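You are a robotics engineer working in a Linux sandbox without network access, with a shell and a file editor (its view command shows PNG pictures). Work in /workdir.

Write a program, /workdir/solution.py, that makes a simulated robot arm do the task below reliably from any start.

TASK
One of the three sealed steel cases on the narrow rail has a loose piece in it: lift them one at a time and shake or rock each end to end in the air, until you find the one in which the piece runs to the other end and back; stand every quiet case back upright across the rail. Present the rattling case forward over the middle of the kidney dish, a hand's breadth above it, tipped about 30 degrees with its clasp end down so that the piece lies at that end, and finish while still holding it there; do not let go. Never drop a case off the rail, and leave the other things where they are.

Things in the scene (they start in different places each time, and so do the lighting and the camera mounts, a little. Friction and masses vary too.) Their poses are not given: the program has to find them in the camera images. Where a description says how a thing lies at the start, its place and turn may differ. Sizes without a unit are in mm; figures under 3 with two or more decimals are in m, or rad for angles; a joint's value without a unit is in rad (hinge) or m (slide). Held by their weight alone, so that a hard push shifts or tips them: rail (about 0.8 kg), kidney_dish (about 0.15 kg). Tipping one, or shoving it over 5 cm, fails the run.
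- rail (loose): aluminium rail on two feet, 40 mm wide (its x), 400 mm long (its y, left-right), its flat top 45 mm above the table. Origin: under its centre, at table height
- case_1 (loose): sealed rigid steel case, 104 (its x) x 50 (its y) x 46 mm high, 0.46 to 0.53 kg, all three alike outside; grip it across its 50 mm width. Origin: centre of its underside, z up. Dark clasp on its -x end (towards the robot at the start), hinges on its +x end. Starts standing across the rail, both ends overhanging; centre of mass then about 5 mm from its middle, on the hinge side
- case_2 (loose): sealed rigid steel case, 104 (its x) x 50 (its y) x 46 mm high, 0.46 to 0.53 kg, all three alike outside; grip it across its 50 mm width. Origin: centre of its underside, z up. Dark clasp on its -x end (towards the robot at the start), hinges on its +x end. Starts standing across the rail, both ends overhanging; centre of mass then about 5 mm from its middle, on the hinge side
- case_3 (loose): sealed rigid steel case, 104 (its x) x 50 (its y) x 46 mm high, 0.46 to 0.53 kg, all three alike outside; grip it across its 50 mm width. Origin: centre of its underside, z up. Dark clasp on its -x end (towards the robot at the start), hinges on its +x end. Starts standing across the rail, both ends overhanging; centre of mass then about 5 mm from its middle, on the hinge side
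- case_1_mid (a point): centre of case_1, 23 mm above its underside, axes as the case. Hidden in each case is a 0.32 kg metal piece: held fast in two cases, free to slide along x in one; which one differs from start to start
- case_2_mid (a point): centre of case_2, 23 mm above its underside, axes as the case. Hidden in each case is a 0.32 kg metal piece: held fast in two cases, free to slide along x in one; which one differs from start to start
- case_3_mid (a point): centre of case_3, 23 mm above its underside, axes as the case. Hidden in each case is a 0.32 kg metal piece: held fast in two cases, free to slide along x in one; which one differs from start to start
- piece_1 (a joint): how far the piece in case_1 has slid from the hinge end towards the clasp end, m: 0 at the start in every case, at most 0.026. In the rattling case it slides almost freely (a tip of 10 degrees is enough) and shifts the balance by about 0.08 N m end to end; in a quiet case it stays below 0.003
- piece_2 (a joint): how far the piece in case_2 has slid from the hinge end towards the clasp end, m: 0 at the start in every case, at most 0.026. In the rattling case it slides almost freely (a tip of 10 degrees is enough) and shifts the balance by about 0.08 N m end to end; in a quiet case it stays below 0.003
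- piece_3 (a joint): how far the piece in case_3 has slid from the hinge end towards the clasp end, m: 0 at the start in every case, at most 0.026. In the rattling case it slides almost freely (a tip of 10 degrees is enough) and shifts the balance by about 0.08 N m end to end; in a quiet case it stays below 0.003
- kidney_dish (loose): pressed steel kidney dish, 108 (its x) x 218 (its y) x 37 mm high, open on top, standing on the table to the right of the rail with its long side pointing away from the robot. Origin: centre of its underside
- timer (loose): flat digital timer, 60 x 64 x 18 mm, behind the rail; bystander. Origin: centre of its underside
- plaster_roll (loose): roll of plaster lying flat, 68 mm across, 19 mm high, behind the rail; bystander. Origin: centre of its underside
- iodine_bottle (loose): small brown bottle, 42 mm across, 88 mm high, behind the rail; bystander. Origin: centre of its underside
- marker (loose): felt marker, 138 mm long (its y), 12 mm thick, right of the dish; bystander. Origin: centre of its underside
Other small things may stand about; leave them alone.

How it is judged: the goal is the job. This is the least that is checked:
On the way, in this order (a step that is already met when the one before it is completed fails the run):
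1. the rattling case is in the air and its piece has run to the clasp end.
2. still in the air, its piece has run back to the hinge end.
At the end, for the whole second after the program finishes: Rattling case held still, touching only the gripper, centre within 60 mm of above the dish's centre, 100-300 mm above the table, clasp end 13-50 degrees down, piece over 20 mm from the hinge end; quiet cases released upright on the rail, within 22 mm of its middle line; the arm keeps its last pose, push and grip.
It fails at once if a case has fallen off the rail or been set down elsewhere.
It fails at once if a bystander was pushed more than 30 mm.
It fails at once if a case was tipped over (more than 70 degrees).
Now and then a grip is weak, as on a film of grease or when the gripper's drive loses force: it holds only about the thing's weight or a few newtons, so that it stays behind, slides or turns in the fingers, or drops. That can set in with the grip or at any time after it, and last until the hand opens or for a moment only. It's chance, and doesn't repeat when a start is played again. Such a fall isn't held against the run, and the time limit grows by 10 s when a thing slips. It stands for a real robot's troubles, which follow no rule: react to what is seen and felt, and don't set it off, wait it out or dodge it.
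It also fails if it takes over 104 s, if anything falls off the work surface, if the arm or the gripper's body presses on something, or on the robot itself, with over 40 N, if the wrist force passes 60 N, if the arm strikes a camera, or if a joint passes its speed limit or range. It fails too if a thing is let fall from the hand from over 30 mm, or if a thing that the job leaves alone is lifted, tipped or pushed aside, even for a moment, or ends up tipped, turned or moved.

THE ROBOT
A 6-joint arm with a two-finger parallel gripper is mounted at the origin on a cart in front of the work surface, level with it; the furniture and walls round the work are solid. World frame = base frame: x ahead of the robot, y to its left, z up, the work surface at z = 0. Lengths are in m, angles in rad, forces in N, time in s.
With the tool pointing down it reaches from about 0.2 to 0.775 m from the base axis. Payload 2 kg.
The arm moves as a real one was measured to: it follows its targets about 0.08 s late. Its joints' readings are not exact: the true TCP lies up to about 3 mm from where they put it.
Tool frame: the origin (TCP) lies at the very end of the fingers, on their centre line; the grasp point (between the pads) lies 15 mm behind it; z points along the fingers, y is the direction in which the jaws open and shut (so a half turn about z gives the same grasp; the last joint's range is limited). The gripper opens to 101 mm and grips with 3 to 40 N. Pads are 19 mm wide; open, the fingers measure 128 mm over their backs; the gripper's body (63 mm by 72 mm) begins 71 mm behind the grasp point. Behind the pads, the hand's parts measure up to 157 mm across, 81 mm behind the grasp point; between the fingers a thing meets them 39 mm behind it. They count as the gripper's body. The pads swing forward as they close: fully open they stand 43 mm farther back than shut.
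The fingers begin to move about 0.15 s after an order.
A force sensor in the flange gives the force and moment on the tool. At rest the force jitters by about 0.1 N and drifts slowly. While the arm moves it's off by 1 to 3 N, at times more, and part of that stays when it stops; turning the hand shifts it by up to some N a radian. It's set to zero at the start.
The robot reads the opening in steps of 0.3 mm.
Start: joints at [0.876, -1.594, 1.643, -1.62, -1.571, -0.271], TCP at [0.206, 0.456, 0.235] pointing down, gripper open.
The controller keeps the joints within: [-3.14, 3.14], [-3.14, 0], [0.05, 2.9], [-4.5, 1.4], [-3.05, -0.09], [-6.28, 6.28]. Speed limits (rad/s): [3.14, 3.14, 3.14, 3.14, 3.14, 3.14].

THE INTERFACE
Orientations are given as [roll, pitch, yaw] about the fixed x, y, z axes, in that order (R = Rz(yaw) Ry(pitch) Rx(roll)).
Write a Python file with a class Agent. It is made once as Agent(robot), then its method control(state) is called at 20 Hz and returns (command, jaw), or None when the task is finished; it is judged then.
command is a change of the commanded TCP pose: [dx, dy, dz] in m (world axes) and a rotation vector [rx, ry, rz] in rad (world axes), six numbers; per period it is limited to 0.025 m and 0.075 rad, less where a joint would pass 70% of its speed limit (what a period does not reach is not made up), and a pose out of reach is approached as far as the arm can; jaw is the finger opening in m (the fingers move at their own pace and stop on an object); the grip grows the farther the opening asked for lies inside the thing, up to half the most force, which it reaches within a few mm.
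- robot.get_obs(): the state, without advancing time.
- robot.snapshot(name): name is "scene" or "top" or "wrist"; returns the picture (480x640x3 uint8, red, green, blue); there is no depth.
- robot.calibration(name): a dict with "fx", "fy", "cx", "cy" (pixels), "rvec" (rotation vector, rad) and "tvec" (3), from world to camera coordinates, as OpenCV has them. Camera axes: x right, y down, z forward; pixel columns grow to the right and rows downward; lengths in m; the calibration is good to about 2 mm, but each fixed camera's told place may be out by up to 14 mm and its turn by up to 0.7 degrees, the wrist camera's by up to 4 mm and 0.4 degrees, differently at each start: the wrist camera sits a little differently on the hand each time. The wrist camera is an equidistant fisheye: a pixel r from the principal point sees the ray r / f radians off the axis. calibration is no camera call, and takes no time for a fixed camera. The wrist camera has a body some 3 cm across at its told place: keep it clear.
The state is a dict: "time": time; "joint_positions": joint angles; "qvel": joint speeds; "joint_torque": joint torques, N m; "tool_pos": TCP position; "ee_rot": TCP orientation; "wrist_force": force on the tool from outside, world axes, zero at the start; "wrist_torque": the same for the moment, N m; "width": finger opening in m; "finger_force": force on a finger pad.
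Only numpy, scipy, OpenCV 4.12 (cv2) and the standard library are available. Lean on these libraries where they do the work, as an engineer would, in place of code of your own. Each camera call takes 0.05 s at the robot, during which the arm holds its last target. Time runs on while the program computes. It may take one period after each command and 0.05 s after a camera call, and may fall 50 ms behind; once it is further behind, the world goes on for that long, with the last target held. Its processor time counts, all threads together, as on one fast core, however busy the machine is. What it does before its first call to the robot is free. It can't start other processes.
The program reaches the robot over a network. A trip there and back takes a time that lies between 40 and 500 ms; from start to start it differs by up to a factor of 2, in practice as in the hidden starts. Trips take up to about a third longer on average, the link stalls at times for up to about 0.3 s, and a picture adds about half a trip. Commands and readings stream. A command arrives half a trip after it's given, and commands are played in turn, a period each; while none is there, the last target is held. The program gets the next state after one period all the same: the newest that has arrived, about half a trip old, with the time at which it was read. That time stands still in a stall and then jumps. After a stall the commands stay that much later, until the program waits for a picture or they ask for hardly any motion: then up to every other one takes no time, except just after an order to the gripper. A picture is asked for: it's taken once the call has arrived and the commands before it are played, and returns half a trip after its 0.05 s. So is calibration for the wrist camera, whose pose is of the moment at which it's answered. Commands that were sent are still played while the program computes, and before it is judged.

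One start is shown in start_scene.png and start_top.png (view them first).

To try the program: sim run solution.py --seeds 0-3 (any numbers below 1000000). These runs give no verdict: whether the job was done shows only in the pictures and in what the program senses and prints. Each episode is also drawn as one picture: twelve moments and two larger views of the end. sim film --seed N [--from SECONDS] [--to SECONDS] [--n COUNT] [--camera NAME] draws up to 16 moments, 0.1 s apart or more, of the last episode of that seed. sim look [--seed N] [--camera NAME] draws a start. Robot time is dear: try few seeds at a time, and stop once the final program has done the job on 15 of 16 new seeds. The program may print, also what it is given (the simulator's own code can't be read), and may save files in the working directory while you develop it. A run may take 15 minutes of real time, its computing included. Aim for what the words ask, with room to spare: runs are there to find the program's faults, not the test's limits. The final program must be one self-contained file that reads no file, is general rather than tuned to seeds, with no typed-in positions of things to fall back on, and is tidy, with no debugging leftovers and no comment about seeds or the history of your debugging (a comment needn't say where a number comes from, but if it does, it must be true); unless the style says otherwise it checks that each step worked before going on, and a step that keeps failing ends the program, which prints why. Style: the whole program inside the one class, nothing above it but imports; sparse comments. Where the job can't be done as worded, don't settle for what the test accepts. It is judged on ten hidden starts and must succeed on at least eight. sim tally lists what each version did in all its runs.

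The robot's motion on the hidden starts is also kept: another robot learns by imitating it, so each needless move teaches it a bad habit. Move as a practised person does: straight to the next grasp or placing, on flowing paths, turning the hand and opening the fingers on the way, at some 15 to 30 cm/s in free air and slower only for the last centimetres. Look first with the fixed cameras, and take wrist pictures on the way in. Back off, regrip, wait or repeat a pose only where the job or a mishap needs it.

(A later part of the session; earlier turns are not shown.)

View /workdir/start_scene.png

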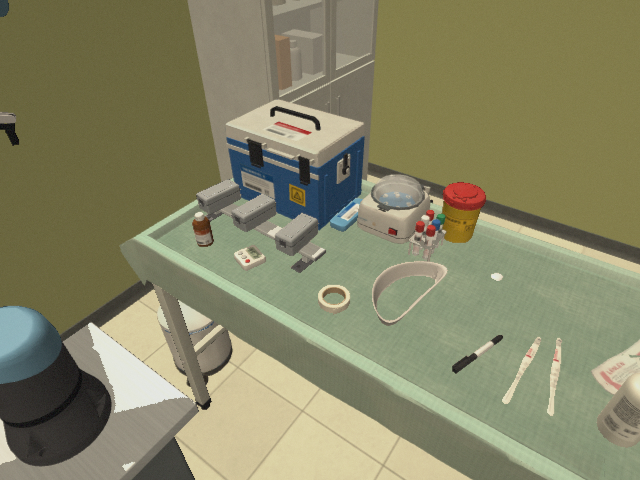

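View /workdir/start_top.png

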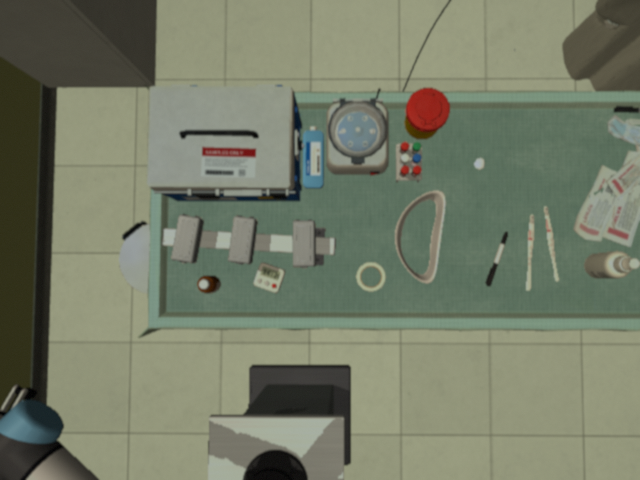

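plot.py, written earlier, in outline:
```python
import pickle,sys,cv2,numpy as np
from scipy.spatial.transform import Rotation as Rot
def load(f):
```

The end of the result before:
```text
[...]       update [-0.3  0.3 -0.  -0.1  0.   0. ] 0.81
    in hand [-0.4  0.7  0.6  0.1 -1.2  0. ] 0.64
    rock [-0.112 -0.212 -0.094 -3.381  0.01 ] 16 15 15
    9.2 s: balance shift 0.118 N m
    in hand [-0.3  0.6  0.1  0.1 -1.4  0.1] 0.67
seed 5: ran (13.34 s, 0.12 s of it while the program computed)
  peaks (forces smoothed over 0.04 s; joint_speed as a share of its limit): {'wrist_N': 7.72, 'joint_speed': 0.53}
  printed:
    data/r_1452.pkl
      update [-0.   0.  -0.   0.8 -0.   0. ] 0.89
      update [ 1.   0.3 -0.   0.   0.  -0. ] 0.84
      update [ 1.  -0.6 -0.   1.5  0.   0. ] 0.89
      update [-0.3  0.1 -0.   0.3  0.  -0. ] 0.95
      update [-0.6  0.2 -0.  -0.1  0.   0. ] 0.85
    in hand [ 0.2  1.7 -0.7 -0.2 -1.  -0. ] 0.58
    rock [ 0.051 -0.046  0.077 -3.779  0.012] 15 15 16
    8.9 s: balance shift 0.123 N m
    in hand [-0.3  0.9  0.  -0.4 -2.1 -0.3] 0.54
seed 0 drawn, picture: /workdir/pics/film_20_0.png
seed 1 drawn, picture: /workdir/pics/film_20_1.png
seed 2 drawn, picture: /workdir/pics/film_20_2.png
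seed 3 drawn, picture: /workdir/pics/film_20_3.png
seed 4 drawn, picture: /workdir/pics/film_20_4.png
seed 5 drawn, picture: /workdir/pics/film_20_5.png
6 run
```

```bash
cd /workdir; python3 plot.py data/r_1411.pkl data/r_1416.pkl data/r_1444.pkl; python3 - <<'E'
from plot import *
d=load('data/r_1411.pkl');L=[p[1][...,::-1] for p in d['pics'][1:]]
L+=[L[0]*0]*(-len(L)%3)
cv2.imwrite('b.png',np.vstack([np.hstack(L[i:i+3]) for i in range(0,len(L),3)]))
E
```

View /workdir/a.png

View /workdir/b.png

View /workdir/pics/film_20_4.png

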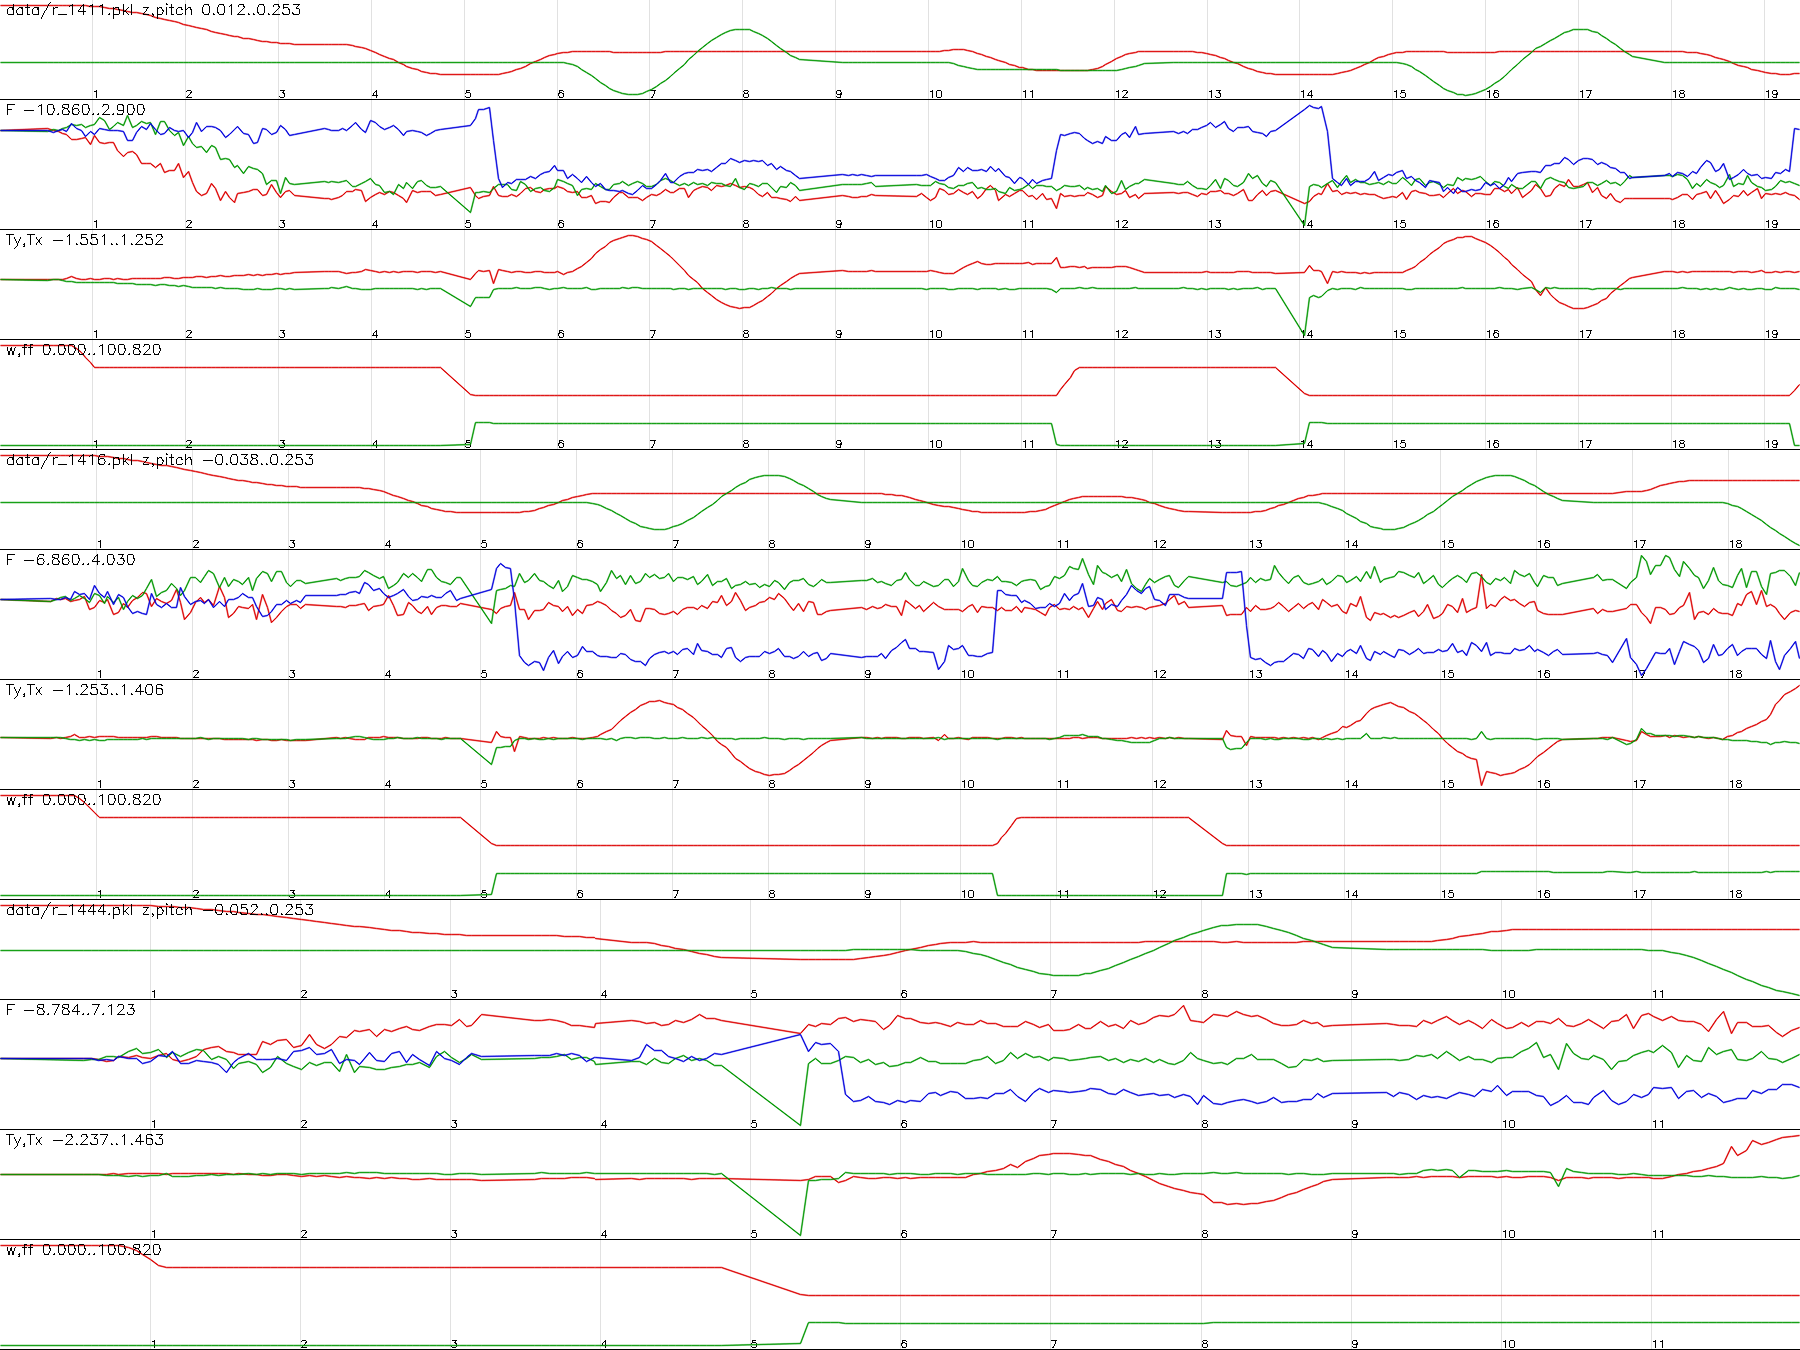

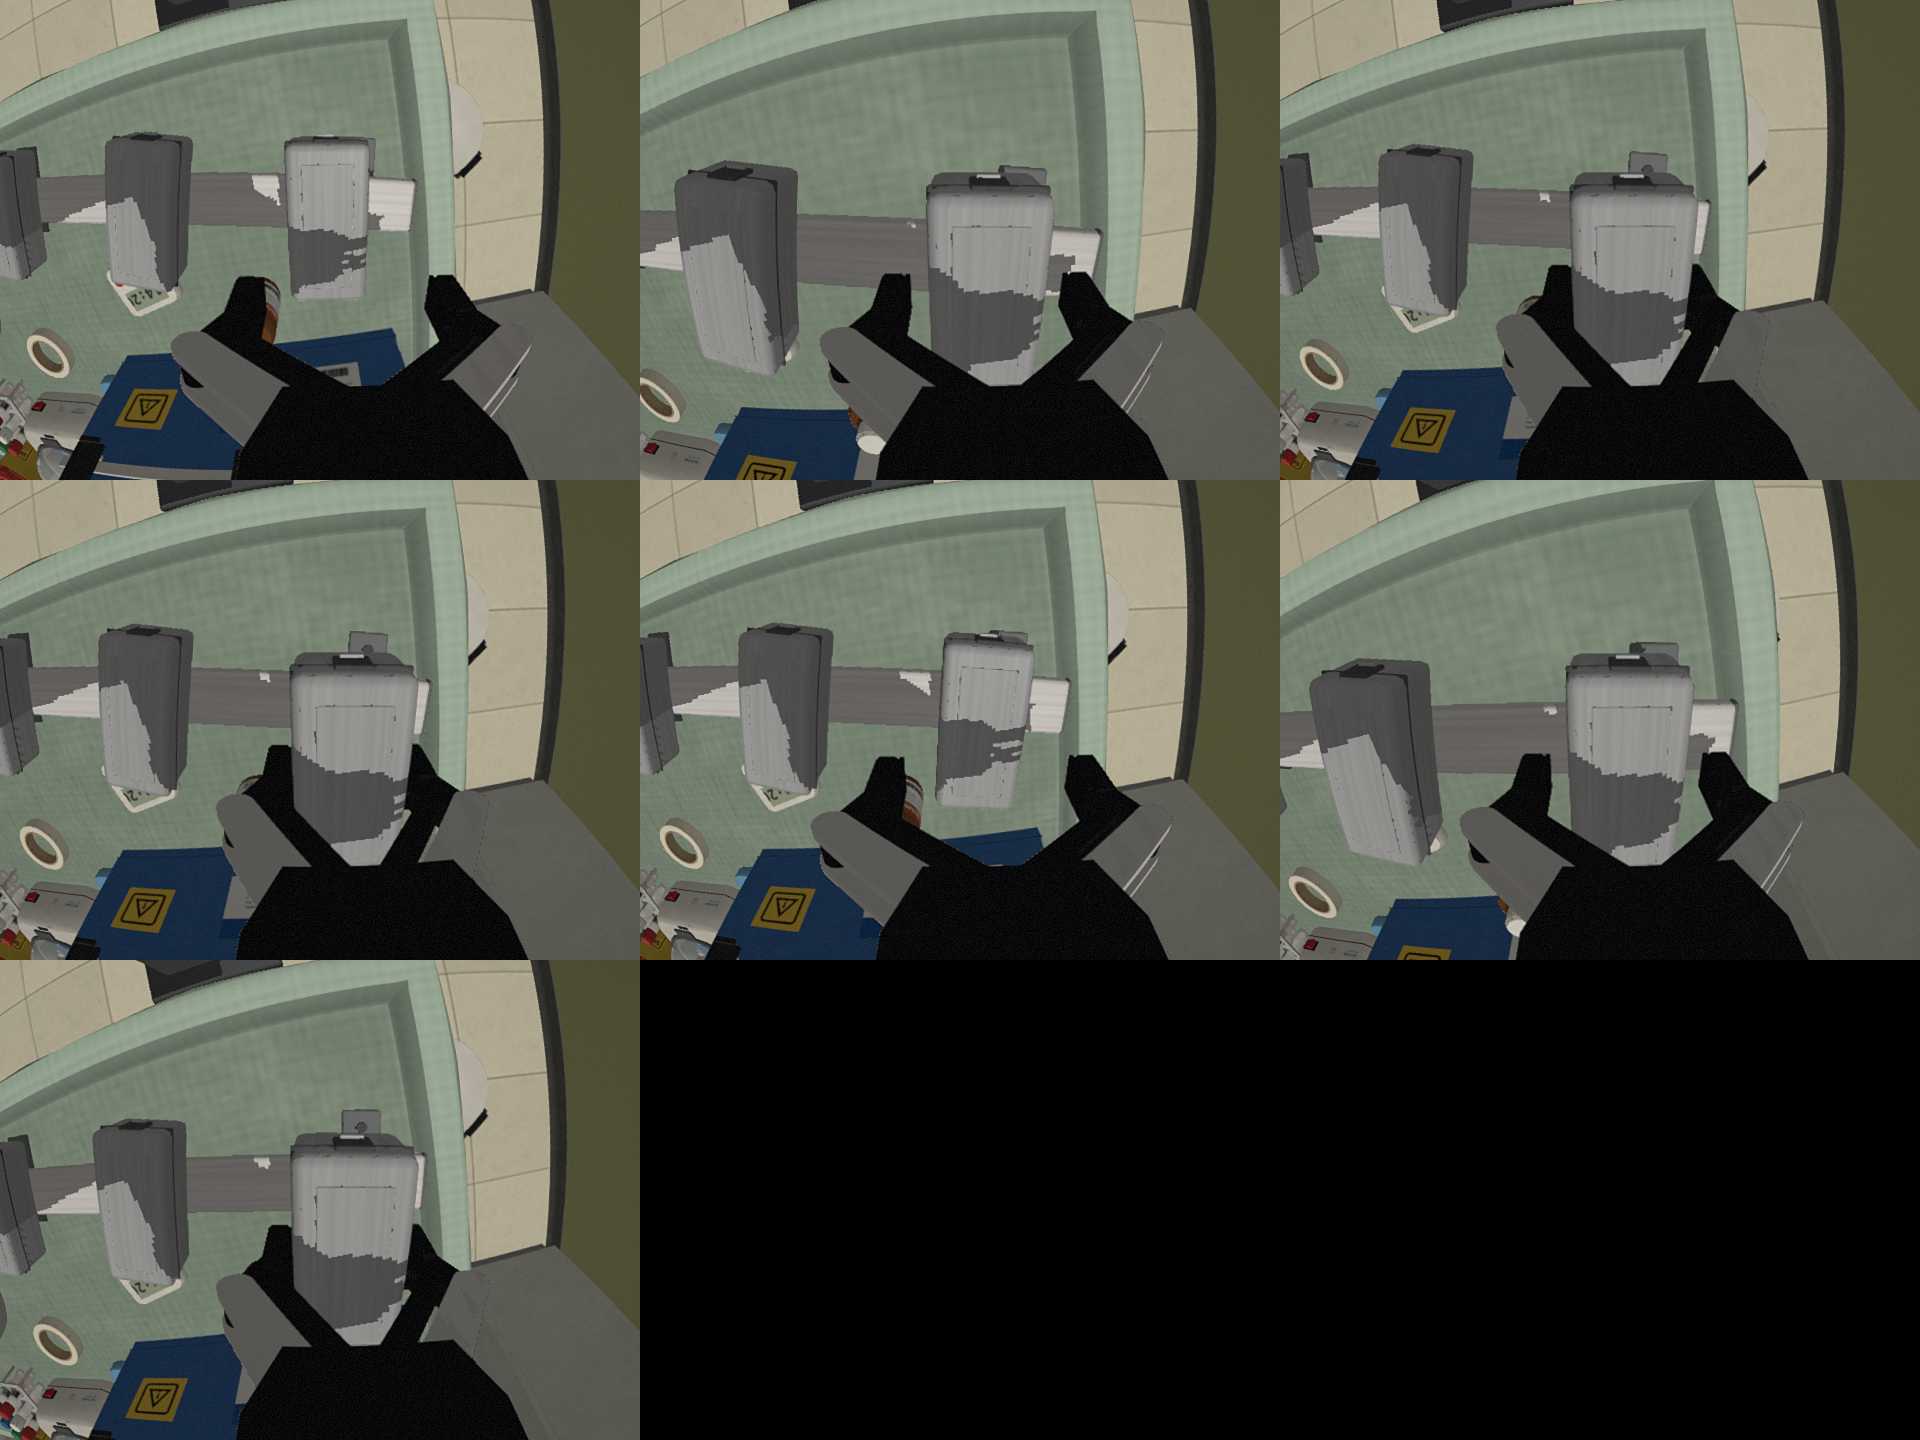

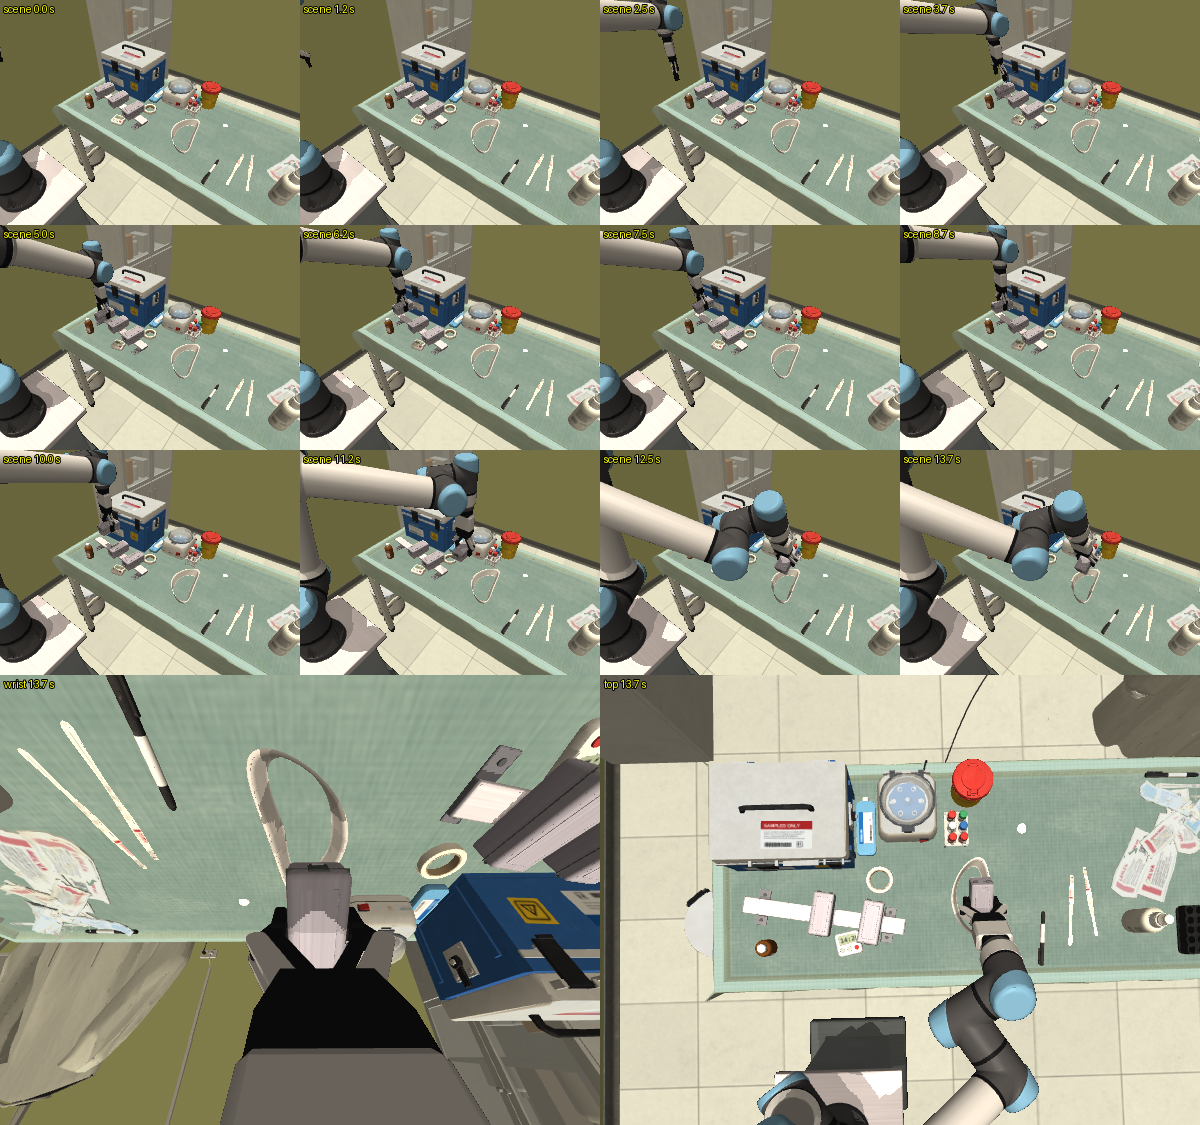

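```bash
cd /workdir; cat > off.py <<'E'
from plot import *
import glob,importlib,solution
np.set_printoptions(suppress=True,precision=3,linewidth=200)
def agent(d):
    class R:
        def calibration(s,n): return d['cal'][n]
        def snapshot(s,n): return s.p[1]
        def get_obs(s): return s.p[2]
    a=solution.Agent(R());a.note(d['log'][0]);a.pose=a.measured(a.state);a.mount=a.wrist_mount();return a
def view(a,p):
    a.robot.p=p;return a.look(p[0])
def draw(a,v,im,pose,k=3,roi=(150,400,250,430),col=(0,0,255)):
    out=cv2.resize(im[roi[0]:roi[1],roi[2]:roi[3],::-1],None,fx=k,fy=k,interpolation=cv2.INTER_CUBIC)
    for u in a.project(v,pose[:3]+a.outline(v,pose)[0]): cv2.circle(out,tuple(int(x) for x in (u-[roi[2],roi[0]]+.5)*k),1,col,-1)
    return out
def grid(L,n):
    L=L+[L[0]*0]*(-len(L)%n);return np.vstack([np.hstack(L[i:i+n]) for i in range(0,len(L),n)])
U=np.array([1000,1000,1000,57,57,57])
E
cat > t6.py <<'E'
from off import *
L=[]
for f in sorted(glob.glob('data/r_*')):
    d=load(f);a=agent(d)
    for p in d['pics'][2:]:
        tag=d['log'][p[3]-1]['tag']
        if 'find_again' in tag: continue
        v=view(a,p);pose,m=a.fit(v,v['hand'],a.PINCHED)
        print(f,tag[:24].ljust(24),(a.relative(v['hand'],pose)*U).round(1),round(m,2))
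        if f[-8:-4] in('1411','1416'): L.append(draw(a,v,p[1],pose))
cv2.imwrite('a.png',grid(L[:8],4))
E
python3 t6.py
```

View /workdir/a.png

```text
data/r_1411.pkl handle/grasp/wait        [-0.7  0.5  1.1  0.  -1.1 -0. ] 0.72
data/r_1411.pkl handle/test/wrist_look/w [ 0.3  2.9  1.7 -0.5  8.4 -0.1] 0.55
data/r_1411.pkl handle/rescue/wrist_look [ 0.3  2.9  1.5 -0.4  9.7 -0.1] 0.53
data/r_1411.pkl handle/grasp/wait        [-0.1  0.5  1.1  0.2 -1.   0. ] 0.73
data/r_1411.pkl handle/test/wrist_look/w [ 0.8  2.7 -0.7  0.   3.  -0.1] 0.63
data/r_1414.pkl handle/grasp/wait        [-0.4  0.6  0.5 -0.2  1.4 -0. ] 0.68
data/r_1414.pkl handle/test/wrist_look/w [-0.5 -1.5  0.5  0.5  0.   0. ] 0.63
data/r_1414.pkl handle/grasp/wait        [-0.5  2.7  0.2  0.3 -0.5 -0.1] 0.77
data/r_1414.pkl handle/test/wrist_look/w [-0.6 -1.5  0.3  0.4 -0.9 -0. ] 0.69
data/r_1414.pkl handle/present/wrist_loo [-0.6 -1.6 -0.2  0.1 -0.6  0.1] 0.64
data/r_1416.pkl handle/grasp/wait        [-1.3  0.  -1.3 -0.   0.1  0.1] 0.61
data/r_1416.pkl handle/test/wrist_look/w [ 1.2  2.2 -2.3  0.3  1.4 -0.1] 0.67
data/r_1416.pkl handle/grasp/wait        [ 0.6  1.2 -0.5  0.2 -0.7  0. ] 0.73
data/r_1416.pkl handle/test/wrist_look/w [ 0.3  1.7 -1.   0.  -2.3 -0. ] 0.71
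data/r_1416.pkl handle/present/wrist_loo [-0.   1.5 -0.5  0.1 -0.7  0.1] 0.63
data/r_1417.pkl handle/grasp/wait        [-0.5  0.8  1.4 -0.1 -0.2 -0. ] 0.66
data/r_1417.pkl handle/test/wrist_look/w [-0.3  1.2  0.8  0.2 -0.6 -0. ] 0.64
data/r_1417.pkl handle/present/wrist_loo [-0.4  1.2  0.8  0.1 -0.7  0.1] 0.66
data/r_1444.pkl handle/grasp/wait        [ 0.3  0.1 -1.8 -0.1 -0.   0. ] 0.7
data/r_1444.pkl handle/test/wrist_look/w [-0.4  0.7 -0.5 -0.2 -2.4  0. ] 0.65
data/r_1444.pkl handle/present/wrist_loo [-0.1  0.7 -1.3  0.1 -1.6  0. ] 0.67
data/r_1452.pkl handle/grasp/wait        [ 0.6  0.2 -1.  -0.1  0.  -0. ] 0.64
data/r_1452.pkl handle/test/wrist_look/w [ 0.8  1.8 -1.3 -0.3 -0.4 -0. ] 0.57
data/r_1452.pkl handle/present/wrist_loo [-0.6  0.1  2.2 -0.5 -2.  -0.3] 0.46
```

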